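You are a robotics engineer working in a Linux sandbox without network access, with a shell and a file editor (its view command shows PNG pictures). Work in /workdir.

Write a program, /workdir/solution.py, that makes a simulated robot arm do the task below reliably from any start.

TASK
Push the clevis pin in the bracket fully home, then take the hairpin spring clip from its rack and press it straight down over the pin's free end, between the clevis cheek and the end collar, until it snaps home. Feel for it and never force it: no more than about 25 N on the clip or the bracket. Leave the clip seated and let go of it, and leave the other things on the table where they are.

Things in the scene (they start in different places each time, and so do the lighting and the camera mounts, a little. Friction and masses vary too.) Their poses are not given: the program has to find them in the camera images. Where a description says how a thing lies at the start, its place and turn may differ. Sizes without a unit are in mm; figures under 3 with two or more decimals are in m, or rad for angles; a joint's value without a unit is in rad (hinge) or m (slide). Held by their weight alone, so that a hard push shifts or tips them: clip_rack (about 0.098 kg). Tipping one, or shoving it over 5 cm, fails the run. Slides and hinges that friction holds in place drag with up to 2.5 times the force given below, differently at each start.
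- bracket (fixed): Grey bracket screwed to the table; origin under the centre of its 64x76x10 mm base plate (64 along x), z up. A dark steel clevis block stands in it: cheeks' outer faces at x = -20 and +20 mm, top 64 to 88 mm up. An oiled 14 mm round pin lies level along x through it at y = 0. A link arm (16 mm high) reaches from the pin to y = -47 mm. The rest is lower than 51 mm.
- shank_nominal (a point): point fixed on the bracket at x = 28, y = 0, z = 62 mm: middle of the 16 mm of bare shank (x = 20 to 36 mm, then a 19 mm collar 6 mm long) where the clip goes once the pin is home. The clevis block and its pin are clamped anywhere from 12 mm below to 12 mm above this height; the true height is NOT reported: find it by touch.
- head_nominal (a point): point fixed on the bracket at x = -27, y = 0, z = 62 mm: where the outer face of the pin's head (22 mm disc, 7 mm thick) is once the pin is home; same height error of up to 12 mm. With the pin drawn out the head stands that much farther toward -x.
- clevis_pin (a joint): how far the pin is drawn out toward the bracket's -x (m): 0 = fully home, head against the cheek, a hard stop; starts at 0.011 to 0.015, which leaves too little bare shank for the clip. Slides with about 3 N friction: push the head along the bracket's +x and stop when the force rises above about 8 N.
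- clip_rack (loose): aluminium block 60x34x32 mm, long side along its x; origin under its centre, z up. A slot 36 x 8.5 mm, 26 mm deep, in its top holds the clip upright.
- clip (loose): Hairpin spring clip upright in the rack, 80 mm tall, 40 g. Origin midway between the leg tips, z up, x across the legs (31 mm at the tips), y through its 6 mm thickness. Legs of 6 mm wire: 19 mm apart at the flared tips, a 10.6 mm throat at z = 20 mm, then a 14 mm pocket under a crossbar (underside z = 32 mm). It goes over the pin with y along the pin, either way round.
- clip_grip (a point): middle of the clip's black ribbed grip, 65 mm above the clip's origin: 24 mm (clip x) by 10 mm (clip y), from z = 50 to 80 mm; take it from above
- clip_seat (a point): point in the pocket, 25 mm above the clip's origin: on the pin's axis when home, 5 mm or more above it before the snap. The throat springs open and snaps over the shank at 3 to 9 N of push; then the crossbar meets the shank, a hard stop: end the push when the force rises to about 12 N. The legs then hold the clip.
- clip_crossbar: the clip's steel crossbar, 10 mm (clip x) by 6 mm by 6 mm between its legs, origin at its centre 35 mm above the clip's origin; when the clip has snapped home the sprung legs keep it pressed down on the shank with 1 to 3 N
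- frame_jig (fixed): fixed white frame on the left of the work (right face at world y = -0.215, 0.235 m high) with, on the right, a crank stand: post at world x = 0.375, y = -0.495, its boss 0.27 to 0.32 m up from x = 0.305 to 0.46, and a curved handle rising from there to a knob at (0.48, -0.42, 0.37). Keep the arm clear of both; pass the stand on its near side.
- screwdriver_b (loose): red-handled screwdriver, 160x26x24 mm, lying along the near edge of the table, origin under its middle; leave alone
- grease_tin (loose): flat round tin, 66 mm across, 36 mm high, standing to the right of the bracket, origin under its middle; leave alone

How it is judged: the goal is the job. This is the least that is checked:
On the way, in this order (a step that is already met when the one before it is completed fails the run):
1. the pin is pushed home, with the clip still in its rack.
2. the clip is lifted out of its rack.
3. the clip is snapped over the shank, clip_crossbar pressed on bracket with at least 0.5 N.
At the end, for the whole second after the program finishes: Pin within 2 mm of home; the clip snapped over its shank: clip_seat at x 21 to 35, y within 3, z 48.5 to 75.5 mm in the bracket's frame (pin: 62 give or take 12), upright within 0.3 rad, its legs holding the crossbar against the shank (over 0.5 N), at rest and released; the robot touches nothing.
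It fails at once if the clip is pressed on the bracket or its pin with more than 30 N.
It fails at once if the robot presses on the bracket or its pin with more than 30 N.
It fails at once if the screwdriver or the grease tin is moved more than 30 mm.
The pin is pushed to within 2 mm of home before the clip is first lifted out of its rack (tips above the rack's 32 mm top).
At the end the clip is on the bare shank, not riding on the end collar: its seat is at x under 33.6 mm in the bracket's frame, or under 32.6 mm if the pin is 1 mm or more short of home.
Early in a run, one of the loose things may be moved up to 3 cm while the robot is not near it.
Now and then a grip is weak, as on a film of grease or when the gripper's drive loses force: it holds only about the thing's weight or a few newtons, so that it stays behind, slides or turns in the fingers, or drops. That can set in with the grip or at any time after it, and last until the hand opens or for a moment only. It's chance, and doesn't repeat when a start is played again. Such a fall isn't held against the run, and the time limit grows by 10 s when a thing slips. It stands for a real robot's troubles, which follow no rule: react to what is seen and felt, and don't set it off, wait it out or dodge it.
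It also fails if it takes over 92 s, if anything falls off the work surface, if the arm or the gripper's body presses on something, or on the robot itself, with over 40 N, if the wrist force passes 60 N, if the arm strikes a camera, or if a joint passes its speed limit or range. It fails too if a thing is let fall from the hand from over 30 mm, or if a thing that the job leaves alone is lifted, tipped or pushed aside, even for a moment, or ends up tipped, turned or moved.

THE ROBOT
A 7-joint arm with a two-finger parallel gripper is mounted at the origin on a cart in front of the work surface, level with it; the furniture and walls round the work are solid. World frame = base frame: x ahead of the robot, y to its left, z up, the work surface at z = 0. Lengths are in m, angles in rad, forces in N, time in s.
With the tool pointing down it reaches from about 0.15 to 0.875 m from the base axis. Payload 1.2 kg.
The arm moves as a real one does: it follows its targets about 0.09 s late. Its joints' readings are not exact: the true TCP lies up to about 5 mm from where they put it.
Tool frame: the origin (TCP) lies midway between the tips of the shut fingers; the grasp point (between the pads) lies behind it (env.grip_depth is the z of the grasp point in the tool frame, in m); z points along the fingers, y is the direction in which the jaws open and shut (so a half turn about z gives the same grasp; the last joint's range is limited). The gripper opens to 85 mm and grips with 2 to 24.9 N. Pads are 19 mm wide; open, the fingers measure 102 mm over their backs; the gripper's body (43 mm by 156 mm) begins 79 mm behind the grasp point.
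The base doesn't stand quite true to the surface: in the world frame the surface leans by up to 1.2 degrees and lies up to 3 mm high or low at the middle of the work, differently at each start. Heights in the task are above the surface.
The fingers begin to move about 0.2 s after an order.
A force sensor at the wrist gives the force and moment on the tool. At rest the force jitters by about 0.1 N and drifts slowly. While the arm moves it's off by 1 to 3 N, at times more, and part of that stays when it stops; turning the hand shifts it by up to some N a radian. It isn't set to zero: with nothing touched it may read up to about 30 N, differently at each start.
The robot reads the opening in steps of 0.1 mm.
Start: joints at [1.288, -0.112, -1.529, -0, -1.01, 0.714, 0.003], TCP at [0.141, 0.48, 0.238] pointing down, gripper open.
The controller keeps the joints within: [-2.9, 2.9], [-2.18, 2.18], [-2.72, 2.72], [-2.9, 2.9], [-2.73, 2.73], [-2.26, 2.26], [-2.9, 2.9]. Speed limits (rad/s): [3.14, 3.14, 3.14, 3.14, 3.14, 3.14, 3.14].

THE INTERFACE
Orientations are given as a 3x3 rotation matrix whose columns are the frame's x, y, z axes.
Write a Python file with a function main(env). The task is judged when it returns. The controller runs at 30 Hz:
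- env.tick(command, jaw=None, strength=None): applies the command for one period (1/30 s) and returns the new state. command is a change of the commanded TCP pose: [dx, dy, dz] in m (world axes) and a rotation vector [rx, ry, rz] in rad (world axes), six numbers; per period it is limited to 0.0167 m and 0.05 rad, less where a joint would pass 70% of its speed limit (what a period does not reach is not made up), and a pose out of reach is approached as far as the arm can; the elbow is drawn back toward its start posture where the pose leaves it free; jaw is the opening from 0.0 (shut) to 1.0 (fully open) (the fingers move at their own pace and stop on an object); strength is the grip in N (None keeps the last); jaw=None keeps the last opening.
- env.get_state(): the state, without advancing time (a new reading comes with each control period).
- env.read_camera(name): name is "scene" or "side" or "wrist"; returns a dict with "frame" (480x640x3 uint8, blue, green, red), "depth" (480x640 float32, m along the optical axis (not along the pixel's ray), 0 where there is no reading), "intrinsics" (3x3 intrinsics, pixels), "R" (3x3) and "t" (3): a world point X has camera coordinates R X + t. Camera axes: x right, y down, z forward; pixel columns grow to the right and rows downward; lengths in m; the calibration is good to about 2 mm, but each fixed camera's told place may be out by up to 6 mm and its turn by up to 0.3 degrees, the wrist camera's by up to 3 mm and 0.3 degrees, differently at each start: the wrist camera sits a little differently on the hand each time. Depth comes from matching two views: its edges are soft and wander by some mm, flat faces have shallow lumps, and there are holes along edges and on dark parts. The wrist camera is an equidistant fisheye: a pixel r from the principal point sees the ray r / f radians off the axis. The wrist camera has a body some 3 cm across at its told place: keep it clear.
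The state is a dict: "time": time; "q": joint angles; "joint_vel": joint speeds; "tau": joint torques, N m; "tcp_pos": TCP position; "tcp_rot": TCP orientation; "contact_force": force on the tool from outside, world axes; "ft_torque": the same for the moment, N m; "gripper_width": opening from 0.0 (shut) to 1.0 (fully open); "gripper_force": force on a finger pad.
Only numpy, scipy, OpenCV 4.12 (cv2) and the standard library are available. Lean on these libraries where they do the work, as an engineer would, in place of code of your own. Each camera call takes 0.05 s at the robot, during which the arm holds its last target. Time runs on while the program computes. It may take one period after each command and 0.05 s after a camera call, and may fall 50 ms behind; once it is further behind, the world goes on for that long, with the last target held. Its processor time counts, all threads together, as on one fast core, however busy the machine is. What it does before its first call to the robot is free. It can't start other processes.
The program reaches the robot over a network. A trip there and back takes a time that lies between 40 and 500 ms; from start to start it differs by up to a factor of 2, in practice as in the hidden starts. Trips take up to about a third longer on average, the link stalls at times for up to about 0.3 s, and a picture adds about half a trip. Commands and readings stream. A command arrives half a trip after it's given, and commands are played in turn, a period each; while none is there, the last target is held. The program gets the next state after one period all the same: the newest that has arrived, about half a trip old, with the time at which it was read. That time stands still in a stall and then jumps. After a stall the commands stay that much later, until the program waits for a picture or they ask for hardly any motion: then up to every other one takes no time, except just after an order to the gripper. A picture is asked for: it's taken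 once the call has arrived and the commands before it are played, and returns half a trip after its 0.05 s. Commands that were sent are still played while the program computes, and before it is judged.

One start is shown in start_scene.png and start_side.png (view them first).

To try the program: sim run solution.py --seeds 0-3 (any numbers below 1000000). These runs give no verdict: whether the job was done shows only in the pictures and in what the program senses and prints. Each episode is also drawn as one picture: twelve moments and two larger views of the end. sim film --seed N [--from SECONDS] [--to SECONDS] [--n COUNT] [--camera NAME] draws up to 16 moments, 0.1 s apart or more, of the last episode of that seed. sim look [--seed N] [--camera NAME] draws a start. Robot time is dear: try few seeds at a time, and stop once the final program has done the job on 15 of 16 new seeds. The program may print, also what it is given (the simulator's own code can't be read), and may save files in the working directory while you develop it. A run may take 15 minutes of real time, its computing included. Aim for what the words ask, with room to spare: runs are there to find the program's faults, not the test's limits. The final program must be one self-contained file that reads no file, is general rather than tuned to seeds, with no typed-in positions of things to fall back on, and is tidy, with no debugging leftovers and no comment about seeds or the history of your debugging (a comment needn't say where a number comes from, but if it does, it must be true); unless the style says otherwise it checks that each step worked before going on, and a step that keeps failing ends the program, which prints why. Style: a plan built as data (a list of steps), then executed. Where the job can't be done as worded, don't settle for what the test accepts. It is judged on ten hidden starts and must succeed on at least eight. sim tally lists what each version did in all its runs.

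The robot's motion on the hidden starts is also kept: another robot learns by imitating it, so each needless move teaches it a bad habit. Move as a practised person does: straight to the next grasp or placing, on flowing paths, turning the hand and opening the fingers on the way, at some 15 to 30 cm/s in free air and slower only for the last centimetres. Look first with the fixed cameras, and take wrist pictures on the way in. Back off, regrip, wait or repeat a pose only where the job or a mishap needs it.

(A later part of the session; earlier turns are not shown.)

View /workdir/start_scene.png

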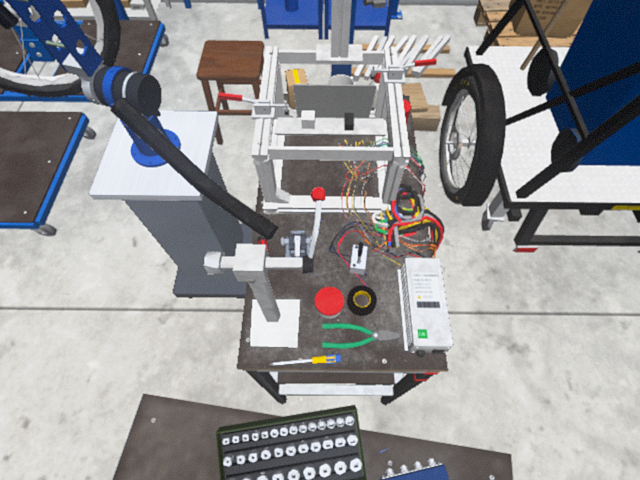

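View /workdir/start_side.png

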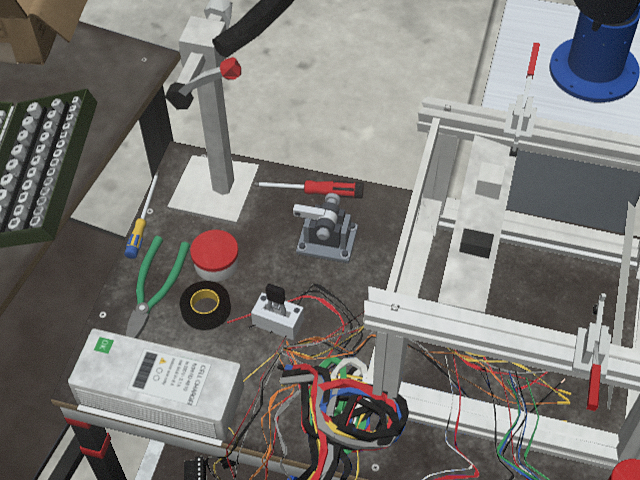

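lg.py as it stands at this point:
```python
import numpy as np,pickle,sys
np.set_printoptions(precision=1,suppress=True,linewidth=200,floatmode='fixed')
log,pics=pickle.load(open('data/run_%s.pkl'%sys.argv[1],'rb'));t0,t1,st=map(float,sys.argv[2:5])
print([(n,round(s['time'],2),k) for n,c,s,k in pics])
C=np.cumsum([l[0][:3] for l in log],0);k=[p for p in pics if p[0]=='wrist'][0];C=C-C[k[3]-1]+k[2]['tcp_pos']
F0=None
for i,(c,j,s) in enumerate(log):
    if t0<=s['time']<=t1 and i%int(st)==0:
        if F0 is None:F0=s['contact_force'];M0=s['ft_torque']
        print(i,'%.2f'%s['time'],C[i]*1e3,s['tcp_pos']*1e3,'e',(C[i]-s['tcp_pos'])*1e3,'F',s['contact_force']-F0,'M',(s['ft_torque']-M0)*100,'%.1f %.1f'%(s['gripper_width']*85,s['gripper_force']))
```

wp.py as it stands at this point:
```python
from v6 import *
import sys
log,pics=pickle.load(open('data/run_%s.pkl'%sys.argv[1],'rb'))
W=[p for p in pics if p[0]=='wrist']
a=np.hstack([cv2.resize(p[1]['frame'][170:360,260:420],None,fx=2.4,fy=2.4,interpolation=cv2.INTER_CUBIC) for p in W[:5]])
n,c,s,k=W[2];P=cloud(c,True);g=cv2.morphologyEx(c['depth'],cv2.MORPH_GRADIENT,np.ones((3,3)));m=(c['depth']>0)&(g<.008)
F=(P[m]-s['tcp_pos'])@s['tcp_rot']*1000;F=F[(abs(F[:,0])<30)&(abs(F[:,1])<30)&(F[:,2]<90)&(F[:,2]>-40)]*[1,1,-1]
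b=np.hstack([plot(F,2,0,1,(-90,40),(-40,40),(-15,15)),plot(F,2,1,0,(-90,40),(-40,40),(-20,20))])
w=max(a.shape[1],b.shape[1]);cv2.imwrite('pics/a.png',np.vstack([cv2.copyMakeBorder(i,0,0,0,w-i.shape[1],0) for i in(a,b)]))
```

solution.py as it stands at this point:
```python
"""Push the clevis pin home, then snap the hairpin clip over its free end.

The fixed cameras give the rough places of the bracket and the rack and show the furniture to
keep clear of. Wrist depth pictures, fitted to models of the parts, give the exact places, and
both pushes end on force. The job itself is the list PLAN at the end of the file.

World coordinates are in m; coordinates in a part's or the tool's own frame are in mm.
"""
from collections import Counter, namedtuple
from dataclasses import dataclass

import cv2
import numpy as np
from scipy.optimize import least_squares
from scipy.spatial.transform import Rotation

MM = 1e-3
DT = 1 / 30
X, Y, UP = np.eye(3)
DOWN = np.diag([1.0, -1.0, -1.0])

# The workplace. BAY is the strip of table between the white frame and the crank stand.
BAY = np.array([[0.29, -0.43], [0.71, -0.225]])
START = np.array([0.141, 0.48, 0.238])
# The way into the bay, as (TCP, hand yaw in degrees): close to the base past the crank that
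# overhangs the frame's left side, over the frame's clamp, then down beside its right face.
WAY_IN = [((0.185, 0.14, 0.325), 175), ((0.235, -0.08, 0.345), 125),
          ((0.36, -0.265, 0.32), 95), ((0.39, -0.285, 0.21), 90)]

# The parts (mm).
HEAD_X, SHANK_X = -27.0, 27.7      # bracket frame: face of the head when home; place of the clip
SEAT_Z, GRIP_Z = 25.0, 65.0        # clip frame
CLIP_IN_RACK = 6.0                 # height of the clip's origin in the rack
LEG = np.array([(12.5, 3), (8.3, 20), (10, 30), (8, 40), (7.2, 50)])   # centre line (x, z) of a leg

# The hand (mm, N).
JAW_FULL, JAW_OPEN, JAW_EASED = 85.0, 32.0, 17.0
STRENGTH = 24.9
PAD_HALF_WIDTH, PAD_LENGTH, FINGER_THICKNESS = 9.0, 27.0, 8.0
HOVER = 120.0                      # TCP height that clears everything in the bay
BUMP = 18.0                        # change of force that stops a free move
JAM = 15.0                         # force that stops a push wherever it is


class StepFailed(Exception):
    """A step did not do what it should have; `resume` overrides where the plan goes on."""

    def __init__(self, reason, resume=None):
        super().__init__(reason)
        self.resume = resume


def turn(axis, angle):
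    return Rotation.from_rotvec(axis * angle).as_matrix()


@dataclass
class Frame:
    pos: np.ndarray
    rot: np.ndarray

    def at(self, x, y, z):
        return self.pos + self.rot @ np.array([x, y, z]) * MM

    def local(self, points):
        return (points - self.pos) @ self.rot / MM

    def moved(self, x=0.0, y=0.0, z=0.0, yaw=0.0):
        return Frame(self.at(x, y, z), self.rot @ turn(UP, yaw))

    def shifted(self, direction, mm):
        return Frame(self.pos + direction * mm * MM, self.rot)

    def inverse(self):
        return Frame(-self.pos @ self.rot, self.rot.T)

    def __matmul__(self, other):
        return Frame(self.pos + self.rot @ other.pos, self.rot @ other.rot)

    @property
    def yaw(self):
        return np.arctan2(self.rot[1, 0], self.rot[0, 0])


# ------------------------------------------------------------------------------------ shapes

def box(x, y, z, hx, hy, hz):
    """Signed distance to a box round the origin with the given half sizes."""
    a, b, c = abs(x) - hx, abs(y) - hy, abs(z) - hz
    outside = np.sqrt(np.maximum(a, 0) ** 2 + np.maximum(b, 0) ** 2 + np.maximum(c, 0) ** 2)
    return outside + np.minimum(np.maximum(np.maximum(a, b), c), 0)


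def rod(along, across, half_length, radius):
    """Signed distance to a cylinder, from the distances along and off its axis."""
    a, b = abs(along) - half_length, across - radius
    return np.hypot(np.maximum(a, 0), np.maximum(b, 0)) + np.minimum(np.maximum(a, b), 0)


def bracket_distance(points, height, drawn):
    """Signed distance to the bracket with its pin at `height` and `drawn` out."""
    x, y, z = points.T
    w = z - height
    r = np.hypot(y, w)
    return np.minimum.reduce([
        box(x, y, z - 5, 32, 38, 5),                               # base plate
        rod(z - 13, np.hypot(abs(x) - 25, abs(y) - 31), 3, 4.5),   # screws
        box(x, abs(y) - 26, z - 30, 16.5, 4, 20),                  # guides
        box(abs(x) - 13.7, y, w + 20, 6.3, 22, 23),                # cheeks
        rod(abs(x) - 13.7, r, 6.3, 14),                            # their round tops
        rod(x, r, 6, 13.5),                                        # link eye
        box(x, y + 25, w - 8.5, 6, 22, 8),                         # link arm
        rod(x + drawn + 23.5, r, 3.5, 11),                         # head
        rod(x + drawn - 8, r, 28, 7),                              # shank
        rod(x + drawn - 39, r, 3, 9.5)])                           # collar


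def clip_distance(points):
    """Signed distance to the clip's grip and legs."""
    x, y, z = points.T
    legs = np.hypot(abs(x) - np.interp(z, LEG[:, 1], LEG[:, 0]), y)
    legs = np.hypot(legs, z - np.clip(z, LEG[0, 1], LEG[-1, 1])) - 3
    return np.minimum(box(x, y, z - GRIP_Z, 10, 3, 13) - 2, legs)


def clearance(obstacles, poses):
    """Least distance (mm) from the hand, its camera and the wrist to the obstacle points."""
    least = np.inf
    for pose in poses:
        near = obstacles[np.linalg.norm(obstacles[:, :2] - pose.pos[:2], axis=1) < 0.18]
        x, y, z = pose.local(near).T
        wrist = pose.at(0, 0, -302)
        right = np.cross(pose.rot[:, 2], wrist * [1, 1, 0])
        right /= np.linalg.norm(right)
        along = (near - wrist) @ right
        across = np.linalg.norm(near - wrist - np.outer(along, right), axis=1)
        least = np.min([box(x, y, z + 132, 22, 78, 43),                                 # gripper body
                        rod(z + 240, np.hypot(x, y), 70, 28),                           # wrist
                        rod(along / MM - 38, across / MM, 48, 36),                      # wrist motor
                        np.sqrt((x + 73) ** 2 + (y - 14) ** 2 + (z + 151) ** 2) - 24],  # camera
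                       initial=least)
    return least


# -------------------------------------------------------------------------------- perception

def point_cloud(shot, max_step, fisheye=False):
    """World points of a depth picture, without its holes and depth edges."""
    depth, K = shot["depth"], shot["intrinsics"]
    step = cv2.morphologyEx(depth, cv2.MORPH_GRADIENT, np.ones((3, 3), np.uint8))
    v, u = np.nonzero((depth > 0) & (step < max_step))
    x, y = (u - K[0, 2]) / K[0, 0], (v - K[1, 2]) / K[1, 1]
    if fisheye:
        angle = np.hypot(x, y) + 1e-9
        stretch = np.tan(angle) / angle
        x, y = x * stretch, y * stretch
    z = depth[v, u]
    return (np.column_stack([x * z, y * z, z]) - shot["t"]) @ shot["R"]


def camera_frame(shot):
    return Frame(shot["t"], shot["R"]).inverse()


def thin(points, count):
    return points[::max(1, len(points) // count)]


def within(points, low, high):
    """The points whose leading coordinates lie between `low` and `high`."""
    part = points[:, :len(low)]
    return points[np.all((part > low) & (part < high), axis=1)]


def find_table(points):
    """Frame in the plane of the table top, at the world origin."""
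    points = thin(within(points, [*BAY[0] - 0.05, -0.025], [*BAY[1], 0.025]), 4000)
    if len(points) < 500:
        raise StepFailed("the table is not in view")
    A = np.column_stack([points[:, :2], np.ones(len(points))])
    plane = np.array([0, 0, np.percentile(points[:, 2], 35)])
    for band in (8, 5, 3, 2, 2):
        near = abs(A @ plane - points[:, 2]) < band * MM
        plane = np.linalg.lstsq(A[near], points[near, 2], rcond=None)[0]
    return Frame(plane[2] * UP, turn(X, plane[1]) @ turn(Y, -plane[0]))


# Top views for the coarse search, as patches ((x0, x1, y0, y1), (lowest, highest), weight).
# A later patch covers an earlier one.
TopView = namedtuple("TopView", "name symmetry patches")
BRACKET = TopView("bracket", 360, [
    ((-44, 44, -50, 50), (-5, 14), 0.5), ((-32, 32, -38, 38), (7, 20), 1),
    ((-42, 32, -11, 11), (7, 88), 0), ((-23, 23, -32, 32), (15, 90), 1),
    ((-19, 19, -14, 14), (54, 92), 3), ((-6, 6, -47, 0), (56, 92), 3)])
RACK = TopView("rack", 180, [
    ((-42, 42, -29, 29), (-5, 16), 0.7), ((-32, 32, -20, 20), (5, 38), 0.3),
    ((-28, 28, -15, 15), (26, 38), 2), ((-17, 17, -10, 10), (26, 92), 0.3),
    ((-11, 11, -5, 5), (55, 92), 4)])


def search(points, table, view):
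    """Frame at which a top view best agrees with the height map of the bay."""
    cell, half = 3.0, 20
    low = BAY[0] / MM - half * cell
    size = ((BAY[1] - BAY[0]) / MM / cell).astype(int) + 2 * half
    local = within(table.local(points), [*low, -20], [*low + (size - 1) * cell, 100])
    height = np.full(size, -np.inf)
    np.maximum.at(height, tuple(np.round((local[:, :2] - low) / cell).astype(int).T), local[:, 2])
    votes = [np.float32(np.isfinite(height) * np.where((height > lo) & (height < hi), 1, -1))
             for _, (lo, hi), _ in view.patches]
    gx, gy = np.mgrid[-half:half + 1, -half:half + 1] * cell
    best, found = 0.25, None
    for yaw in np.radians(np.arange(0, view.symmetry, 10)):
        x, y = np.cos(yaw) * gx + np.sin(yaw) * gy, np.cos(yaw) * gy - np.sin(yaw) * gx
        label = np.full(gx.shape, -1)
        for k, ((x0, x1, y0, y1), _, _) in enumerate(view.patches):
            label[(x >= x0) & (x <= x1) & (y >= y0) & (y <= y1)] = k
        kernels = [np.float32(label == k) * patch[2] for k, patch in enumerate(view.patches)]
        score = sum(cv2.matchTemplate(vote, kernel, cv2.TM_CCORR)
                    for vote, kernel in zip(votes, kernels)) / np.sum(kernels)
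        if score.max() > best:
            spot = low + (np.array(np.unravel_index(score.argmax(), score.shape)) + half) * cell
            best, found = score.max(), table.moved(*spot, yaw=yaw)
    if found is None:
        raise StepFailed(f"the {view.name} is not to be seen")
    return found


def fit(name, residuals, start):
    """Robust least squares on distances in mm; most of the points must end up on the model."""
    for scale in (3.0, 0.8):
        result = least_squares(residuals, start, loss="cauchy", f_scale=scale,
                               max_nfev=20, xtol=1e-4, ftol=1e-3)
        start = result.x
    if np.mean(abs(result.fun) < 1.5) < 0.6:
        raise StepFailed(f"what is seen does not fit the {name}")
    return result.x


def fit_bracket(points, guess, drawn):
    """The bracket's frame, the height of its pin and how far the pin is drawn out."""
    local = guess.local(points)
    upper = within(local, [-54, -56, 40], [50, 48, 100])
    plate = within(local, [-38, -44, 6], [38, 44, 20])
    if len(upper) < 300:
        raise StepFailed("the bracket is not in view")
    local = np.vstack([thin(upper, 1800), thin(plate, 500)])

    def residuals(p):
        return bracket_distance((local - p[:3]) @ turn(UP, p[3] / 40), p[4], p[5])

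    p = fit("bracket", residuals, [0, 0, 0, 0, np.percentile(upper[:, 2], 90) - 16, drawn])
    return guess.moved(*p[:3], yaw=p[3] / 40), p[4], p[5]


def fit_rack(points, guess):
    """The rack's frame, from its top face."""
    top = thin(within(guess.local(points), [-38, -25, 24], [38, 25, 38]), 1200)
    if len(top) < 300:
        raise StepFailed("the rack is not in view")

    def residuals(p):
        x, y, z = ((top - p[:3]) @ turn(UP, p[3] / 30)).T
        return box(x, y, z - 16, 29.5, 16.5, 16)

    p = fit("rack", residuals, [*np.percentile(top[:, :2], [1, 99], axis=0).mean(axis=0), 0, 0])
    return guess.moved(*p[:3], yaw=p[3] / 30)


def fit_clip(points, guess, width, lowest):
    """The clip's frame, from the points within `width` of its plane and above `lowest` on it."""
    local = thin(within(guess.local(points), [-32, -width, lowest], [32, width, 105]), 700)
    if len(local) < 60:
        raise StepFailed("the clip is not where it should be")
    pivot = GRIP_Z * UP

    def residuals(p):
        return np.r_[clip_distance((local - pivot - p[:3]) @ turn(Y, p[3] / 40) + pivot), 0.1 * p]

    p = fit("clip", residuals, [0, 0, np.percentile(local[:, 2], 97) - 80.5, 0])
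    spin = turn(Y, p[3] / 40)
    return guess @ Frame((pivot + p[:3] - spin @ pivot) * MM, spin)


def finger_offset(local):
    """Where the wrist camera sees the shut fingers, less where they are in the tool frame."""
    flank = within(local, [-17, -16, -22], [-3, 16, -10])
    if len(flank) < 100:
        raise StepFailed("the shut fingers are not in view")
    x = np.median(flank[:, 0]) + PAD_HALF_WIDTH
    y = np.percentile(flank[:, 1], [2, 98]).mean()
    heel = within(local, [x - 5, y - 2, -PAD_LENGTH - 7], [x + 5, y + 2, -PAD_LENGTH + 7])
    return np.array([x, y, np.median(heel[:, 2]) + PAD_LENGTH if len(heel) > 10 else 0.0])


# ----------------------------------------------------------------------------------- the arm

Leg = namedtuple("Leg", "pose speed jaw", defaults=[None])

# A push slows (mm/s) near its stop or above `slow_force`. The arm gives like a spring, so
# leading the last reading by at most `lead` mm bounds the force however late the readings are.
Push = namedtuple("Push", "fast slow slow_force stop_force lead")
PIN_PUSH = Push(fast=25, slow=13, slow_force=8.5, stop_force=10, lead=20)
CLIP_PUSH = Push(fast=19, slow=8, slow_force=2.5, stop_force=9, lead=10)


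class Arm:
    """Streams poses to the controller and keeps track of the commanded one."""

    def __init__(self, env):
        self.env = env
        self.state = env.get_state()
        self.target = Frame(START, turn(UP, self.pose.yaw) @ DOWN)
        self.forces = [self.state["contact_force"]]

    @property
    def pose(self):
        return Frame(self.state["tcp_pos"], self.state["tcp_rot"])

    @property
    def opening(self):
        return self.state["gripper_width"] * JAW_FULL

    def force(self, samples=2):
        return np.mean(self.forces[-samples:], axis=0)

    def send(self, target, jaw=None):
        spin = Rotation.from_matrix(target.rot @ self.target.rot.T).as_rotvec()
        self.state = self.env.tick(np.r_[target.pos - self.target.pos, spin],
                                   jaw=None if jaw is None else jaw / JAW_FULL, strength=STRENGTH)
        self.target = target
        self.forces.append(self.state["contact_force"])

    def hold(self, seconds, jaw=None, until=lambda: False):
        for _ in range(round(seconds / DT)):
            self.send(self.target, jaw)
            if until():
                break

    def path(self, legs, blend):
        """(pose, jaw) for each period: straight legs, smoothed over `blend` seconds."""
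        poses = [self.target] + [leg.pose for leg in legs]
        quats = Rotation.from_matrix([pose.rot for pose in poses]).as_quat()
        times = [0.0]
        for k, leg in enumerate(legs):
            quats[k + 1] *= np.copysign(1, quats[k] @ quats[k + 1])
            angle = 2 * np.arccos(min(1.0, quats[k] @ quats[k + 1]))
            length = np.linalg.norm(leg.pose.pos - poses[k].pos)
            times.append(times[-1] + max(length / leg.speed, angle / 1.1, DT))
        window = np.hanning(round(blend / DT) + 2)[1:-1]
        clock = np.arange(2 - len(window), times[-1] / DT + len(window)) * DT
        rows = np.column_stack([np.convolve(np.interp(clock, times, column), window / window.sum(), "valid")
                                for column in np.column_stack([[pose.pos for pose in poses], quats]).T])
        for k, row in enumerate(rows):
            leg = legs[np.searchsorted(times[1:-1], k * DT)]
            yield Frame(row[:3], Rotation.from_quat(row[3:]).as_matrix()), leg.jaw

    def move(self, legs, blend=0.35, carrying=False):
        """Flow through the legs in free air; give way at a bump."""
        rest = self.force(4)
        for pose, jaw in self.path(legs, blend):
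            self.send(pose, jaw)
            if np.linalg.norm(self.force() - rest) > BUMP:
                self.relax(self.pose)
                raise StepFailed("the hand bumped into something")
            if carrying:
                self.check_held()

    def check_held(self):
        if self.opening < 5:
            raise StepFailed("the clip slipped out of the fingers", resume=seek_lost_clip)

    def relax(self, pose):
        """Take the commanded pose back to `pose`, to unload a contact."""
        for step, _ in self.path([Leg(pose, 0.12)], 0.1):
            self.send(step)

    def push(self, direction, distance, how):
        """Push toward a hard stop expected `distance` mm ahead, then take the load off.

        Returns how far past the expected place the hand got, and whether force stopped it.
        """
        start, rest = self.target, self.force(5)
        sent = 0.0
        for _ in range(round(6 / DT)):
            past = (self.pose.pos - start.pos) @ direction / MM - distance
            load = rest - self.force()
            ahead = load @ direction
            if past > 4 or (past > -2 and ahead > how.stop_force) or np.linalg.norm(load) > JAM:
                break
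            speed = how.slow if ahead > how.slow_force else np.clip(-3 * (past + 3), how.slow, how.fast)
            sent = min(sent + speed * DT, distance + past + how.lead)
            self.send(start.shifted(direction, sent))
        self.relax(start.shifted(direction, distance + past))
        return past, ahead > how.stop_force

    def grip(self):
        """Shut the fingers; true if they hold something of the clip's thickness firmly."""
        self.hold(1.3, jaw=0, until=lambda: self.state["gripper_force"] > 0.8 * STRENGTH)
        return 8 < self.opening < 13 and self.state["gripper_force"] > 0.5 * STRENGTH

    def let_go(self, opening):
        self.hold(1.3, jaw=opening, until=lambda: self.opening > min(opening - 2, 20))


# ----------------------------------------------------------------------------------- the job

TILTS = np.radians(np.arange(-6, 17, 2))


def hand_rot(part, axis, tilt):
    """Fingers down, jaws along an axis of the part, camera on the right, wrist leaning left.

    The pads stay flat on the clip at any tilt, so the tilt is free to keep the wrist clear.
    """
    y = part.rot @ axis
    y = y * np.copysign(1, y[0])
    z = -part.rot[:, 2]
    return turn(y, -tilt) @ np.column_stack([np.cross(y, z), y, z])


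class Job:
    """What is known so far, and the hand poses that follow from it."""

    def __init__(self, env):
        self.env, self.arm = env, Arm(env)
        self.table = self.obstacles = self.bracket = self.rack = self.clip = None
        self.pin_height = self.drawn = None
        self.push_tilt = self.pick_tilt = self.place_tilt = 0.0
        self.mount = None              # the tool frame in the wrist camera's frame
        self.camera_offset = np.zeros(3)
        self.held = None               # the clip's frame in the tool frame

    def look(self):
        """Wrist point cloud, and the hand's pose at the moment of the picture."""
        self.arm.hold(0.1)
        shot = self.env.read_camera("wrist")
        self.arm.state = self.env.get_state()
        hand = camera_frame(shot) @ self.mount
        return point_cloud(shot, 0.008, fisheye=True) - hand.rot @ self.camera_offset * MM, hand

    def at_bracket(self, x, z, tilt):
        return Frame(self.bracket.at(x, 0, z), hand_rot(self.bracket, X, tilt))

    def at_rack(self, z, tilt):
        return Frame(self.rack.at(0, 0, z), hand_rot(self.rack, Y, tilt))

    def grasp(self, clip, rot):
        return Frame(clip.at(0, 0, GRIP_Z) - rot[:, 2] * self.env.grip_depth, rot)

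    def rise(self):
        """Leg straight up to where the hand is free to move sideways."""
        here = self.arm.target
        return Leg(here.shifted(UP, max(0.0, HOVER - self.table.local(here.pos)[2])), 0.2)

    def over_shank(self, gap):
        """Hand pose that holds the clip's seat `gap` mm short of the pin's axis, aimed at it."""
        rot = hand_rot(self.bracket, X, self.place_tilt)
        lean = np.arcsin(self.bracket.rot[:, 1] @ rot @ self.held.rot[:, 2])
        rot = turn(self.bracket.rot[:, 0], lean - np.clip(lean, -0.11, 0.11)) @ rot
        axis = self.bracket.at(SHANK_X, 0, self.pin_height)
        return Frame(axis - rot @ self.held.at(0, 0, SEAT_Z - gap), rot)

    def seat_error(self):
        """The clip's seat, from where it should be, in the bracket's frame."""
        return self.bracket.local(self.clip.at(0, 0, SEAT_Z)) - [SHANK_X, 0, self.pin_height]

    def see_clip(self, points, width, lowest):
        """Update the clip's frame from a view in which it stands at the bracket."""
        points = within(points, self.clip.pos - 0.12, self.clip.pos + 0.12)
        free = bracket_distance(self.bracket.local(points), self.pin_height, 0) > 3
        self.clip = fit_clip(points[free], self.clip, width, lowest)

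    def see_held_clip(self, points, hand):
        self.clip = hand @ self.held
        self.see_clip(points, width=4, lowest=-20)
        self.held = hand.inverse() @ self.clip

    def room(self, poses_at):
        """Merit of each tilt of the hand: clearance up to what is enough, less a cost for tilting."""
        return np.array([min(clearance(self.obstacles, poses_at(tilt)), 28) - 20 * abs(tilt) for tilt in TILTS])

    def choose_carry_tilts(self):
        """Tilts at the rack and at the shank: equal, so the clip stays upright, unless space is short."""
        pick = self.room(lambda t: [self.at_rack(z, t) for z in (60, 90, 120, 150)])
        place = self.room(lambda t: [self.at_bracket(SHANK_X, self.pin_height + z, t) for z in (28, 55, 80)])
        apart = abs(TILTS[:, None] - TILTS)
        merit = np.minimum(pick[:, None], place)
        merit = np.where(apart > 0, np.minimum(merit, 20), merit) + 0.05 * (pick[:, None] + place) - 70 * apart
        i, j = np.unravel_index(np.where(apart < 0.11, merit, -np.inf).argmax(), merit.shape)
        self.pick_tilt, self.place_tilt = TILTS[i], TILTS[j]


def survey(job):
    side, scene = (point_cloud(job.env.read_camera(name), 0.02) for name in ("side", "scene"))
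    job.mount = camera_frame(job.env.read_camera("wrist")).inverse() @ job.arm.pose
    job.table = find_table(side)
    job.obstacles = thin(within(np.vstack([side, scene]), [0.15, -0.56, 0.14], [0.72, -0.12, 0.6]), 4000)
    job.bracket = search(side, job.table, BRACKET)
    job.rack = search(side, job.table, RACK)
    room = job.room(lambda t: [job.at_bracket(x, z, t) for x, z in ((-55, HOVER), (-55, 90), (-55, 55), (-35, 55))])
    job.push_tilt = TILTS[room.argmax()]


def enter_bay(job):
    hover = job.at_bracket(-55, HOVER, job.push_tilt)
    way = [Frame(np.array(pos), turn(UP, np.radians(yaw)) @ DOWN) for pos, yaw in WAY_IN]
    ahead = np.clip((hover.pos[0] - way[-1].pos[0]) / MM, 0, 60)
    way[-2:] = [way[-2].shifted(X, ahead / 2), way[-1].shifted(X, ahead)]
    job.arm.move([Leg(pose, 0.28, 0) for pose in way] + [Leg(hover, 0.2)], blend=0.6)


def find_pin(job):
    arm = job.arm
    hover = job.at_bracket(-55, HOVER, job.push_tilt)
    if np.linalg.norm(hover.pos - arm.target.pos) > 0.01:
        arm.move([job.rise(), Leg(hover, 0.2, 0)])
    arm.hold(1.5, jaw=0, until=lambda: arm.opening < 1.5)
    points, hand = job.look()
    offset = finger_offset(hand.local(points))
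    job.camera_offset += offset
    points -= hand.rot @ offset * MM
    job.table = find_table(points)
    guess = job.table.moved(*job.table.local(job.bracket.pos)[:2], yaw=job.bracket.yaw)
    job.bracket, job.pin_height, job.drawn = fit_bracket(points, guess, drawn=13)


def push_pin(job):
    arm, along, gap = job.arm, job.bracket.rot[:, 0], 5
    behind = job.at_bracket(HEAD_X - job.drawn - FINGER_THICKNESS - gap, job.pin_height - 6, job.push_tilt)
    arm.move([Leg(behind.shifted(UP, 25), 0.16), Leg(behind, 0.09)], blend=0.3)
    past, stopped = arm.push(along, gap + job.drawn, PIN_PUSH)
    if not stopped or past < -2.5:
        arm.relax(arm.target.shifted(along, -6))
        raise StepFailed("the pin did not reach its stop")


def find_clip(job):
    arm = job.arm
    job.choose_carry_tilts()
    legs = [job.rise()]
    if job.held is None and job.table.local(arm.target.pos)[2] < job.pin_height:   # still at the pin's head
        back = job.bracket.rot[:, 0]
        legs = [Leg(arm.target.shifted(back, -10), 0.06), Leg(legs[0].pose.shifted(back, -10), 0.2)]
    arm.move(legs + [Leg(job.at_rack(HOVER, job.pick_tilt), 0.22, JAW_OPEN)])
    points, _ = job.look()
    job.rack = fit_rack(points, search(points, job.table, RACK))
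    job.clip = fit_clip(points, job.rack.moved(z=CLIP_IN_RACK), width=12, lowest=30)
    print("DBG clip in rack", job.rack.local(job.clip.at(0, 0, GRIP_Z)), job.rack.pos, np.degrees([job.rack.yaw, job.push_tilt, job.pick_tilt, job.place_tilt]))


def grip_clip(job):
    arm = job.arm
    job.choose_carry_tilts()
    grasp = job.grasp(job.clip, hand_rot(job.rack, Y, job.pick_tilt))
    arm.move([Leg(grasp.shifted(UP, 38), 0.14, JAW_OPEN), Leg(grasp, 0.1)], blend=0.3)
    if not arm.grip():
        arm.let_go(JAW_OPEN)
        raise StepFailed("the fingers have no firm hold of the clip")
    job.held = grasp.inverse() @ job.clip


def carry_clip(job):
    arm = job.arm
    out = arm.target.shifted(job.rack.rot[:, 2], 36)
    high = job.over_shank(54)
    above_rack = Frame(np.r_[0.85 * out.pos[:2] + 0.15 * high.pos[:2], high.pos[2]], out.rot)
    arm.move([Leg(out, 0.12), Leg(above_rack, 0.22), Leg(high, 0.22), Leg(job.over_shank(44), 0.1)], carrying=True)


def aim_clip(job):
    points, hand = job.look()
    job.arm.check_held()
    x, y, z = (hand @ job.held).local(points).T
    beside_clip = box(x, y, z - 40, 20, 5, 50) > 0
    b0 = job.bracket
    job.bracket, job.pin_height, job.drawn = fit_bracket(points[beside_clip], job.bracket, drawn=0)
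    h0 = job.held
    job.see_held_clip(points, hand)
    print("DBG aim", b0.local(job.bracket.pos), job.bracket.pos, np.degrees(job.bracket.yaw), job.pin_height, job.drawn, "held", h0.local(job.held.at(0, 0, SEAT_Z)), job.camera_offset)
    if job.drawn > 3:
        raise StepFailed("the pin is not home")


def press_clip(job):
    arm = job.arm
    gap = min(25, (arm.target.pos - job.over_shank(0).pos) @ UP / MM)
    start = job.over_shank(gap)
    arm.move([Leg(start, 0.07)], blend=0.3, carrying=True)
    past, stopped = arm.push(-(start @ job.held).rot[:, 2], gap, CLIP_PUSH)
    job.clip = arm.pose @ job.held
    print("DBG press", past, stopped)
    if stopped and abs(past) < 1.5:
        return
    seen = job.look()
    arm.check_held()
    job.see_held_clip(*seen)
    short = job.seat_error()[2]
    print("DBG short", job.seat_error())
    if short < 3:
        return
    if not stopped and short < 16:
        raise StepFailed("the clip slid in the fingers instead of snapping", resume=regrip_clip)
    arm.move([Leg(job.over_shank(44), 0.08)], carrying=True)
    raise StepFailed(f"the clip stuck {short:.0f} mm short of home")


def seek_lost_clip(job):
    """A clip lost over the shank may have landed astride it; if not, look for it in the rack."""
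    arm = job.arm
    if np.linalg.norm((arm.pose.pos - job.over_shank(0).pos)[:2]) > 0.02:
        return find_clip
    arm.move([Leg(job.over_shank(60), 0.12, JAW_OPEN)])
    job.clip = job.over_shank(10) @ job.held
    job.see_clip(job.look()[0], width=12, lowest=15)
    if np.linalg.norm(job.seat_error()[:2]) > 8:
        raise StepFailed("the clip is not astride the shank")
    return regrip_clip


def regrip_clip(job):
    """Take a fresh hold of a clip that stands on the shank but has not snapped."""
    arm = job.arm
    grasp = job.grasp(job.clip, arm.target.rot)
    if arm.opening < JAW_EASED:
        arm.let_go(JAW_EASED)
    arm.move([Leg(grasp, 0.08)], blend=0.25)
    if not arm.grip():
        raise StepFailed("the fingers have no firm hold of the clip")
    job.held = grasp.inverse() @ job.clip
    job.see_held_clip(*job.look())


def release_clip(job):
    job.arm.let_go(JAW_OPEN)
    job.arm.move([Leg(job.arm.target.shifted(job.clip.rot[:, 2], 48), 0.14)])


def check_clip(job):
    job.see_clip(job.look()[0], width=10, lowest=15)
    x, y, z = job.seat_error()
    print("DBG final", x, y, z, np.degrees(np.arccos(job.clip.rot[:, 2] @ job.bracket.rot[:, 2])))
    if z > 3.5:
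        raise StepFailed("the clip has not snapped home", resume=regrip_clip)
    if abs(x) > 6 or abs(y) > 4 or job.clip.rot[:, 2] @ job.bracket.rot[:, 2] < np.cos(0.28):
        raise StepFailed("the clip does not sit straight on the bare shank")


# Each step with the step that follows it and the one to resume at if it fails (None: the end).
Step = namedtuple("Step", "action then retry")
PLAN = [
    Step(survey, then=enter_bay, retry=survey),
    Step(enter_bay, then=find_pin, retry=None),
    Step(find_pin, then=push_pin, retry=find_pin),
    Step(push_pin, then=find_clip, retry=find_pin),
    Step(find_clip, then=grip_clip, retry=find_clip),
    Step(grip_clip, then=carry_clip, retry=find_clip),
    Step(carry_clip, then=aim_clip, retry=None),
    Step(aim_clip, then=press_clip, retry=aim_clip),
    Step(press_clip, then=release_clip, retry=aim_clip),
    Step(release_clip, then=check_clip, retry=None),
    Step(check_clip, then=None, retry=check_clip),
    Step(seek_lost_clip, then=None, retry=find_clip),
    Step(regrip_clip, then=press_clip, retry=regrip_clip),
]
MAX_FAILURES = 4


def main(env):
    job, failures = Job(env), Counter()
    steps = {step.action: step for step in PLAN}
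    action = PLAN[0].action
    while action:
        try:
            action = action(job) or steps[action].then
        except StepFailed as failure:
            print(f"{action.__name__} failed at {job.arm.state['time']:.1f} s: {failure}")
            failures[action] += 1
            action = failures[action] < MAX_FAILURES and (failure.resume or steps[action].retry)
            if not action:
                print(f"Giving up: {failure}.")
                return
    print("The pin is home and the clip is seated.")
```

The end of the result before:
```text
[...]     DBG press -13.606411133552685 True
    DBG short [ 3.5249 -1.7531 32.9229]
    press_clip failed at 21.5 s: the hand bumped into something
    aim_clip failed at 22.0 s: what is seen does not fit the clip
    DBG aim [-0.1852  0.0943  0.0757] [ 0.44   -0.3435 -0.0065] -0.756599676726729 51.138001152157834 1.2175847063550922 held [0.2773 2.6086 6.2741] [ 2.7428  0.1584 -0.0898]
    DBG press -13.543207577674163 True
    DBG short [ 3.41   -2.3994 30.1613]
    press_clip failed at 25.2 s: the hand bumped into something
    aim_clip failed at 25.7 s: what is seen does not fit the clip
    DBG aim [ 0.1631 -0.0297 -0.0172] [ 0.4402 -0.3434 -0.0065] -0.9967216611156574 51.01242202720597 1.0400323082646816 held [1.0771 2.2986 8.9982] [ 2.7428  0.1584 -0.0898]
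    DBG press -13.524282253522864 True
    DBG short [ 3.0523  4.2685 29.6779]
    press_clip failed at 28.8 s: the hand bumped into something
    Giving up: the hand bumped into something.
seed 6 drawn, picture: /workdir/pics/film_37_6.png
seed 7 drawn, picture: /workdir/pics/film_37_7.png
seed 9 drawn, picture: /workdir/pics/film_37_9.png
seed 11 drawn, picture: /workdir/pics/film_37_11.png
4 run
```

```bash
cd /workdir; sed -i 's/W\[2\]/W[int(sys.argv[2])]/; s/W\[:5\]/W[2:7]/' wp.py; python3 wp.py 12916 4; python3 lg.py 12916 15 18.6 3
```

View /workdir/pics/a.png

```text
[('side', 0.26, 0), ('scene', 0.59, 0), ('wrist', 0.93, 0), ('wrist', 5.97, 137), ('wrist', 11.07, 276), ('wrist', 14.45, 364), ('wrist', 17.42, 438), ('wrist', 18.73, 465), ('wrist', 20.93, 517), ('wrist', 22.01, 538), ('wrist', 22.51, 541), ('wrist', 24.6, 590), ('wrist', 25.68, 610), ('wrist', 26.23, 613), ('wrist', 28.19, 659)]
378 15.07 [134.6 475.4 245.0] [ 469.5 -344.3  111.8] e [-334.9  819.7  133.3] F [0.0 0.0 0.0] M [0.0 0.0 0.0] 9.9 24.8
381 15.15 [134.6 475.4 246.2] [ 469.4 -344.1  106.6] e [-334.8  819.5  139.5] F [ 0.0  0.1 -0.0] M [ 1.0 -0.4 -0.0] 9.9 24.8
384 15.27 [134.6 475.4 244.3] [ 468.8 -344.2  100.0] e [-334.2  819.6  144.2] F [-0.3  0.2 -0.6] M [ 1.9 -2.7  0.6] 10.0 4.9
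387 15.37 [134.6 475.3 242.4] [ 468.9 -344.9   98.7] e [-334.3  820.2  143.6] F [ 0.1  0.1 -0.1] M [ 0.0 -1.1  0.1] 10.9 0.0
390 15.47 [134.6 475.3 240.5] [ 468.7 -344.9   98.7] e [-334.1  820.3  141.7] F [-0.1  0.0 -0.1] M [0.7 0.3 0.1] 11.0 0.0
393 15.56 [134.6 475.3 238.6] [ 469.0 -345.4   98.7] e [-334.5  820.7  139.9] F [-0.3 -0.1 -0.1] M [ 0.5 -9.1  1.7] 9.9 24.8
396 15.66 [134.6 475.3 236.7] [ 469.3 -345.5   97.4] e [-334.7  820.8  139.3] F [0.4 0.5 1.4] M [ 2.9  2.3 -0.7] 9.9 24.8
399 15.76 [134.6 475.3 234.8] [ 469.6 -345.6   96.0] e [-335.0  820.9  138.8] F [-0.2  0.1  3.0] M [ 1.6  5.2 -0.8] 9.9 24.8
402 15.87 [134.6 475.3 234.0] [ 470.1 -345.7   94.5] e [-335.5  821.0  139.5] F [-0.3  0.2  4.5] M [-1.6 10.0 -1.5] 9.9 24.8
405 15.95 [134.6 475.3 233.2] [ 470.4 -345.7   92.7] e [-335.8  821.0  140.5] F [0.5 0.2 3.0] M [-6.7  1.3 -0.2] 9.9 24.8
408 16.06 [134.6 475.2 231.6] [ 469.6 -346.0   87.9] e [-335.0  821.2  143.7] F [ 1.0 -0.6 -2.4] M [-15.5 -11.4   1.5] 9.9 24.7
411 16.17 [134.5 475.2 229.7] [ 468.6 -346.2   87.0] e [-334.0  821.5  142.8] F [ 0.4 -0.6  0.6] M [-10.3   2.5   0.1] 9.9 24.8
414 16.27 [134.5 475.2 227.8] [ 468.5 -346.4   86.9] e [-334.0  821.6  140.9] F [ 0.6 -0.1  1.1] M [ 1.9 -7.2  1.0] 9.9 24.8
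417 16.35 [134.5 475.2 226.3] [ 468.6 -346.3   86.8] e [-334.0  821.5  139.5] F [0.3 0.0 4.3] M [-13.0   0.9  -0.3] 9.9 24.8
420 16.45 [134.5 475.2 225.5] [ 468.7 -346.5   86.6] e [-334.2  821.7  138.9] F [-0.8  1.3  8.2] M [-1.1 18.5 -2.9] 9.9 24.8
423 16.56 [134.5 475.2 224.7] [ 469.0 -346.6   86.5] e [-334.4  821.8  138.2] F [-1.7  1.5 12.0] M [ 1.6 40.8 -4.6] 9.9 24.9
426 16.68 [134.5 475.2 223.9] [ 469.5 -346.8   86.4] e [-335.0  822.0  137.5] F [-2.4  2.1 14.2] M [ 6.7 50.0 -6.1] 9.9 24.9
429 16.77 [134.5 475.2 223.1] [ 470.2 -346.8   86.3] e [-335.6  822.0  136.8] F [-2.4  2.1 14.9] M [ 5.2 51.6 -5.7] 9.9 24.9
432 16.88 [134.6 475.2 230.6] [ 471.0 -346.8   86.3] e [-336.4  822.0  144.3] F [-2.3  2.2 16.0] M [ 1.6 53.7 -6.6] 9.9 24.9
435 16.98 [134.6 475.3 233.0] [ 471.6 -346.8   86.2] e [-337.0  822.1  146.7] F [-2.5  2.2 17.1] M [ 2.0 55.6 -6.4] 9.9 24.9
438 17.49 [134.6 475.3 233.0] [ 471.6 -346.2   86.6] e [-337.0  821.4  146.4] F [ 0.2 -0.1  7.7] M [-24.8  -1.9   0.5] 9.9 24.8
441 17.60 [134.7 475.4 234.5] [ 471.5 -346.2   86.6] e [-336.9  821.6  147.9] F [0.5 0.1 7.6] M [-20.9  -4.7   0.1] 9.9 24.8
444 17.69 [135.1 476.1 239.8] [ 471.5 -346.2   86.6] e [-336.4  822.3  153.1] F [ 0.4 -0.0  7.7] M [-21.1  -4.3   0.2] 9.9 24.8
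447 17.80 [135.7 477.1 247.5] [ 471.5 -346.2   86.6] e [-335.8  823.3  160.8] F [ 0.6 -0.1  7.6] M [-23.1  -7.9   0.9] 9.9 24.8
450 17.90 [136.4 478.2 255.4] [ 471.1 -345.8   86.9] e [-334.8  824.0  168.5] F [ 1.4 -1.7  2.0] M [-40.6 -23.4   3.6] 9.9 24.7
453 17.98 [136.8 478.7 259.6] [ 466.5 -345.9   87.9] e [-329.7  824.6  171.7] F [ 0.9 -2.8 -3.7] M [-40.7 -22.5   3.4] 9.9 24.7
456 18.09 [136.1 477.2 248.8] [ 465.8 -345.2   95.1] e [-329.7  822.4  153.7] F [-0.3 -3.1  0.4] M [-62.7  -5.2   0.8] 9.9 24.9
459 18.19 [135.4 475.5 237.1] [ 468.7 -342.6  106.9] e [-333.4  818.1  130.2] F [-0.2 -1.7 -0.3] M [-38.3   1.4   0.0] 9.9 24.9
462 18.30 [135.2 475.0 233.8] [ 471.4 -341.5  112.3] e [-336.3  816.5  121.5] F [ 0.0 -0.5  0.1] M [-17.1  -3.6   0.2] 9.9 24.9
```

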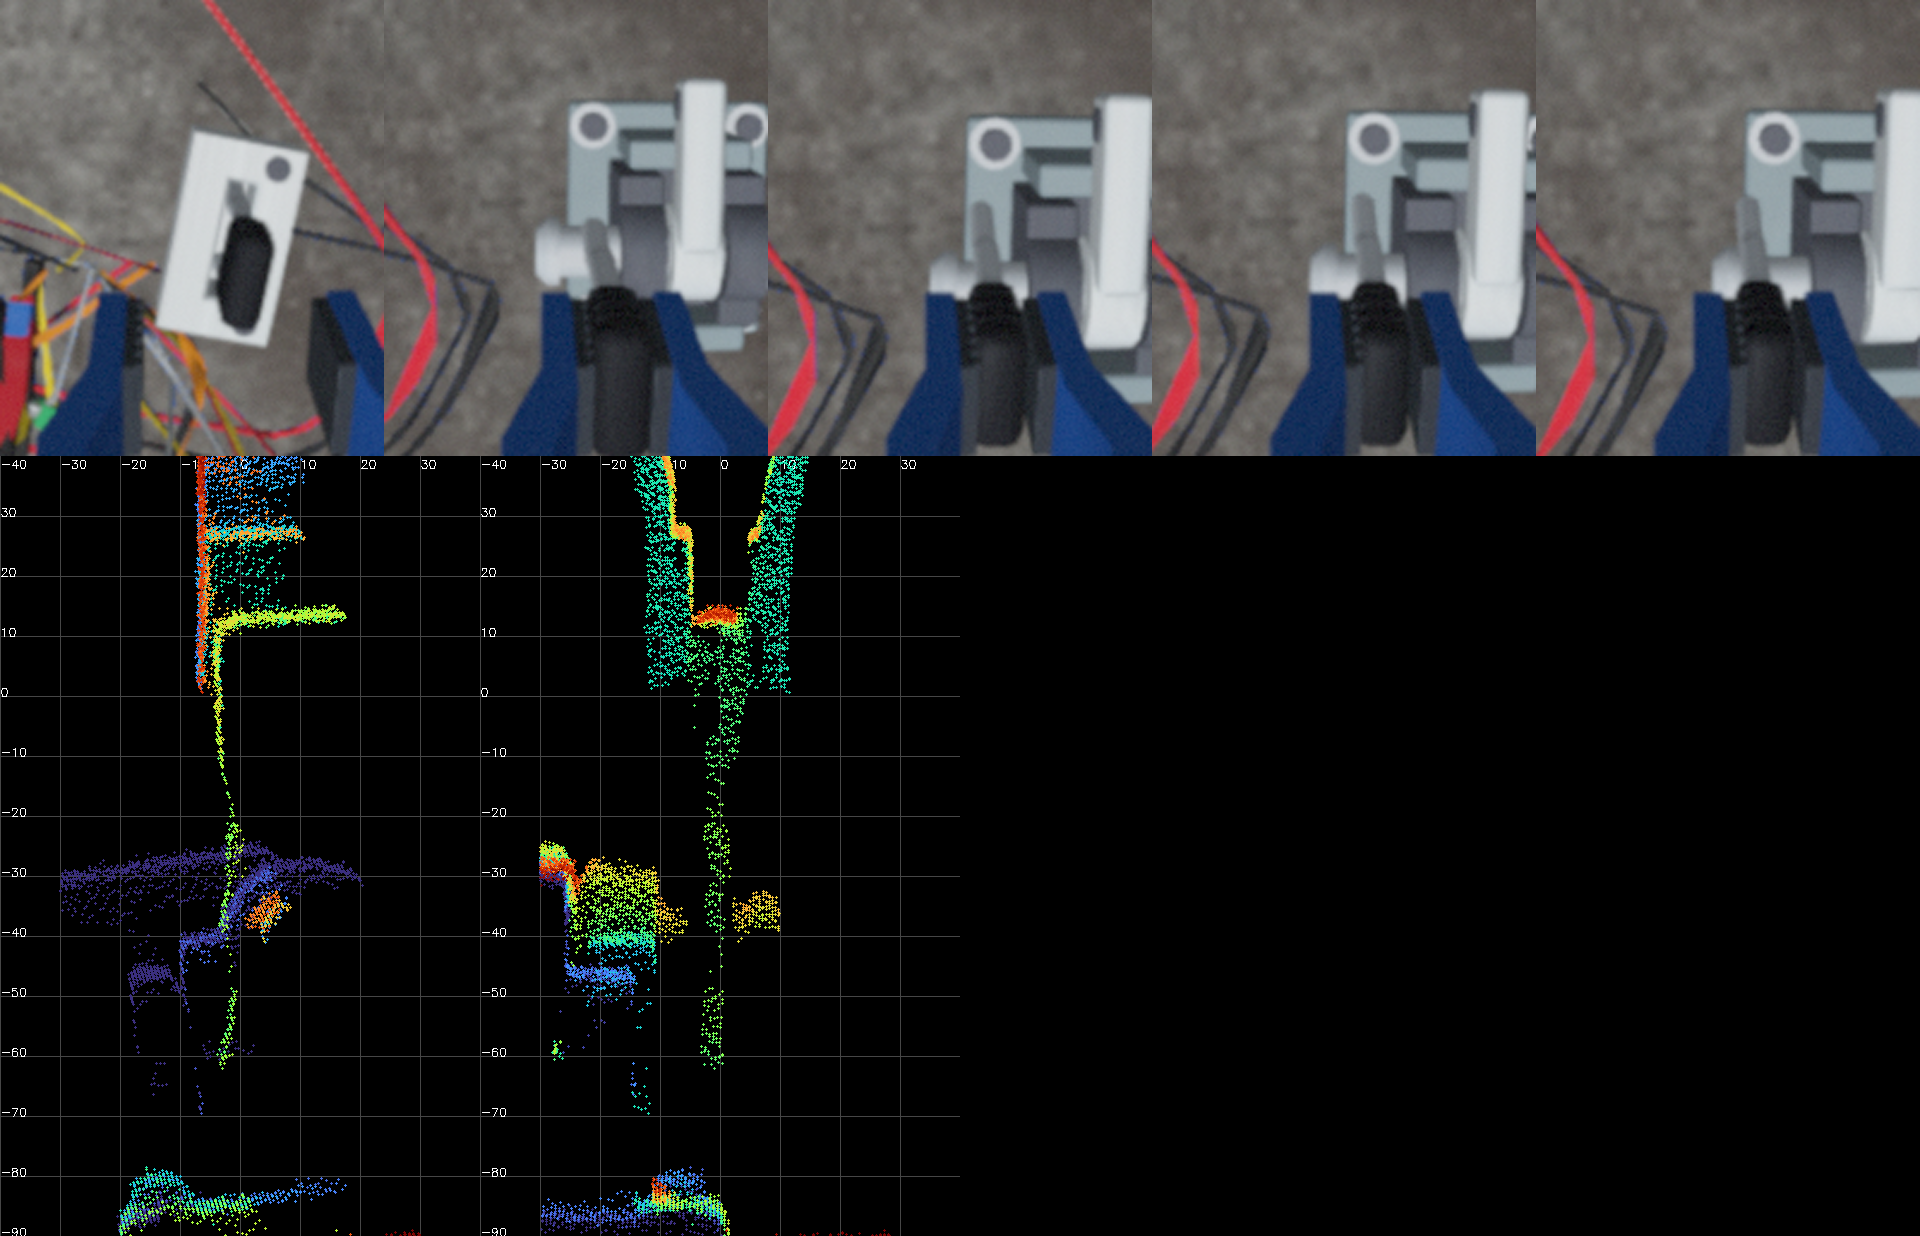

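```bash
cd /workdir; python3 - <<'E'
s=open('solution.py').read()
def rep(a,b):
    global s
    assert s.count(a)==1,(a,s.count(a)); s=s.replace(a,b)
def between(a,b,new):
    global s
    i=s.index(a);j=s.index(b,i);s=s[:i]+new+s[j:]
between('def fit_clip','def finger_offset','''def fit_clip(points, guess, lowest):
    """The clip's frame, from the points round the guess that are above `lowest` on it."""
    local = thin(within(guess.local(points), [-32, -12, lowest], [32, 12, 105]), 700) - GRIP_Z * UP
    if len(local) < 60:
        raise StepFailed("the clip is not there")

    def lean(p):
        return turn(Y, p[3] / 40) @ turn(X, p[4] / 40)

    def residuals(p):
        return np.r_[clip_distance((local - p[:3]) @ lean(p) + GRIP_Z * UP), 0.1 * p[:3], 0.4 * p[3:]]

    y = np.median(local[:, 1])
    starts = [np.array([x, y, z, 0, 0]) for x in range(-9, 10, 3) for z in range(-24, 25, 2)]
    start = min(starts, key=lambda p: np.minimum(abs(clip_distance(local[::3] - p[:3] + GRIP_Z * UP)), 4).sum())
    p = fit("clip", residuals, start)
    return guess @ Frame((GRIP_Z * UP + p[:3]) * MM, lean(p)).moved(z=-GRIP_Z)


def between_pads(clip):
    """A clip's frame, given in the tool frame, once the pads have centred and squared it."""
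    y = Y * np.copysign(1, clip.rot[1, 1])
    z = clip.rot[:, 2] * [1, 0, 1]
    z /= np.linalg.norm(z)
    return Frame(clip.at(0, 0, GRIP_Z) * [1, 0, 1], np.column_stack([np.cross(y, z), y, z])).moved(z=-GRIP_Z)


''')
between('    def see_clip','    def room','''    def see_clip(self, points, hand):
        """Update the clip's frame from a view in which it is at the bracket."""
        points = within(points, self.clip.pos - 0.12, self.clip.pos + 0.12)
        _, y, z = hand.local(points).T
        fingers = (z < 3) & (abs(y) > self.arm.opening / 2 - 2.5)
        bracket = bracket_distance(self.bracket.local(points), self.pin_height, 0) < 3
        self.clip = fit_clip(points[~fingers & ~bracket], self.clip, lowest=-15)

    def see_held_clip(self, points, hand):
        self.clip = hand @ between_pads(self.held)
        self.see_clip(points, hand)
        self.held = hand.inverse() @ self.clip

''')
rep("width=12, lowest=30","lowest=30")
rep("job.see_clip(job.look()[0], width=12, lowest=15)","job.see_clip(*job.look())")
rep("job.see_clip(job.look()[0], width=10, lowest=15)","job.see_clip(*job.look())")
s=s.replace("job.held = grasp.inverse() @ job.clip","job.held = between_pads(grasp.inverse() @ job.clip)")
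rep('''        self.forces = [self.state["contact_force"]]
''','''        self.forces = [self.state["contact_force"]]
        self.unloaded = self.force()   # the reading just before the last push
''')
rep("if np.linalg.norm(self.force() - rest) > BUMP:","if np.linalg.norm(self.force() - [rest, self.unloaded], axis=1).min() > BUMP:")
rep('''        start, rest = self.target, self.force(5)
''','''        start, self.unloaded = self.target, self.force(5)
''')
rep("load = rest - self.force()","load = self.unloaded - self.force()")
open('solution.py','w').write(s)
E
cat > replay.py <<'E'
from solution import *
import pickle,sys,time
np.set_printoptions(precision=1,suppress=True,linewidth=200)
class E:
    grip_depth=-.0115
    def get_state(s): return s.s
for k in sys.argv[1:]:
    log,pics=pickle.load(open('data/run_%s.pkl'%k,'rb'));e=E();e.s=pics[0][2];j=Job(e)
    W=[p for p in pics if p[0]=='wrist'];mount=camera_frame(W[0][1]).inverse()@Frame(W[0][2]['tcp_pos'],W[0][2]['tcp_rot'])
    if W[0][3]==0: W=W[1:]
    def look(p,off):
        h=camera_frame(p[1])@mount;j.arm.state=p[2];return point_cloud(p[1],.008,True)-h.rot@off*MM,h
    P,h=look(W[0],np.zeros(3));off=finger_offset(h.local(P));P,h=look(W[0],off);T=find_table(P)
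    j.bracket,j.pin_height,_=fit_bracket(P,search(P,T,BRACKET),13)
    P,h=look(W[1],off);r=fit_rack(P,search(P,T,RACK));c=fit_clip(P,r.moved(z=6),30);print(k,'rack',r.local(c.at(0,0,65)),r.rot.T@c.rot[:,2]*57)
    j.held=between_pads(j.grasp(c,h.rot).inverse()@c);first=True
    for p in W[2:]:
        P,h=look(p,off)
        try:
          if j.arm.opening<13:
            if first: j.bracket,j.pin_height,_=fit_bracket(P,j.bracket,0);first=False
            j.see_held_clip(P,h)
          elif first: continue
          else:
            j.clip=Frame(j.bracket.at(28,0,j.pin_height-25),j.clip.rot);j.see_clip(P,h)
          print('   %.0f'%j.arm.opening,j.seat_error(),j.bracket.rot.T@j.clip.rot[:,2]*57,h.local(j.clip.at(0,0,65)))
        except StepFailed as x: print(x)
E
python3 replay.py 12916 8808 8670 4607 19203 266 5430 7777
```

```text
12916 rack [-1.2 -0.3 70.7] [ 0.7  2.5 56.9]
   10 [ 0.8  1.1 46.4] [ 0.7  0.6 57. ] [  0.4  -0.1 -11.2]
   10 [ 2.9  2.5 29.8] [ 2.  -0.1 57. ] [  0.7   0.7 -27.9]
   10 [ 2.1  3.1 34.5] [ 0.4  0.4 57. ] [  1.3  -0.4 -27.9]
   10 [ 6.8  3.2 29.9] [ 2.4  0.6 56.9] [  1.3   1.2 -27.8]
   10 [ 6.5  4.1 32.3] [ 1.2  2.3 56.9] [  1.8   0.4 -27.5]
   10 [ 6.4  3.8 30.8] [ 1.   1.6 57. ] [  1.7   0.1 -27.7]
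   10 [ 6.4  3.3 30. ] [-0.5  0.4 57. ] [  1.5  -1.  -27.8]
   10 [ 5.2  5.  29.8] [ 1.5  4.1 56.8] [  3.    0.7 -27.6]
   10 [ 5.1  4.7 29.7] [ 1.3  4.1 56.8] [  3.3   0.2 -27.5]
   10 [ 6.4  3.7 29.9] [ 1.2  1.6 57. ] [  2.7   0.4 -27.5]
8808 rack [ 0.3  0.2 70.7] [ 1.2  0.1 57. ]
   10 [ 1.   4.4 45.8] [ 0.5 -0.2 57. ] [ -0.7   0.2 -11. ]
   10 [ 1.1 -1.2  0.1] [ 0.1  2.1 57. ] [ -0.5  -0.1 -19.7]
   32 [-1.6 -0.4  0.1] [-1.9  2.7 56.9] [ 0.1 -3.9 32.9]
8670 rack [-0.6 -0.1 70.6] [ 1.4  2.8 56.9]
   10 [ 1.4  3.1 45.4] [ 2.3  0.8 56.9] [  0.7   1.5 -11.3]
   11 [-0.  -0.3 11.5] [ 1.3  3.2 56.9] [  0.2   0.6 -28.6]
   10 [-0.5 -0.2 11.8] [ 3.1  3.9 56.8] [  1.2   1.3 -10.7]
   32 [ 2.6 -0.7 -0. ] [-2.4  4.7 56.8] [ 3.9  0.1 37.8]
4607 rack [ 0.3  0.2 70.9] [ 1.2  3.1 56.9]
   10 [ 2.4  2.1 46.3] [ 2.5  1.4 56.9] [ -0.3   1.4 -11.6]
   10 [ 1.4 -1.3  0.1] [ 2.3  2.  56.9] [ -0.5   1.3 -13.4]
   32 [ 2.2 -1.   0.1] [-2.3  1.7 56.9] [ 4.1 -0.2 35.1]
19203 rack [ 0.6 -0.3 70.6] [ 1.2  2.9 56.9]
   10 [ 2.3  2.7 39.8] [ 1.7  0.5 57. ] [ 0.2  1.2 -5.2]
   32 [ 0.8 -0.2 -0.1] [-2.3  0.7 56.9] [ 7.   0.7 42.3]
266 rack [-0.1 -0.3 70.7] [ 1.  -2.8 56.9]
   10 [ 2.   0.6 45.8] [ 2.5  0.6 56.9] [ -0.1   1.1 -11.8]
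   32 [-2.8 -1.  -0. ] [ 2.9  1.6 56.9] [-3.9  0.3 36.1]
5430 rack [ 0.7 -0.  70.7] [ 0.6  0.1 57. ]
   10 [ 1.9 -1.9 48.2] [ 0.5 -0.3 57. ] [ -1.6   0.3 -11.3]
   32 [ 2.8 -1.   0.1] [-2.2  3.7 56.8] [ 2.7 -0.5 36.5]
7777 rack [-0.5  0.2 70.6] [ 1.2  2.2 56.9]
   10 [ 1.   1.2 45.4] [ 2.4  0.4 56.9] [ -0.3   1.4 -10.8]
   32 [ 3.1 -1.3 -0.1] [-2.4  2.9 56.9] [ 9.4  0.1 36.3]
```

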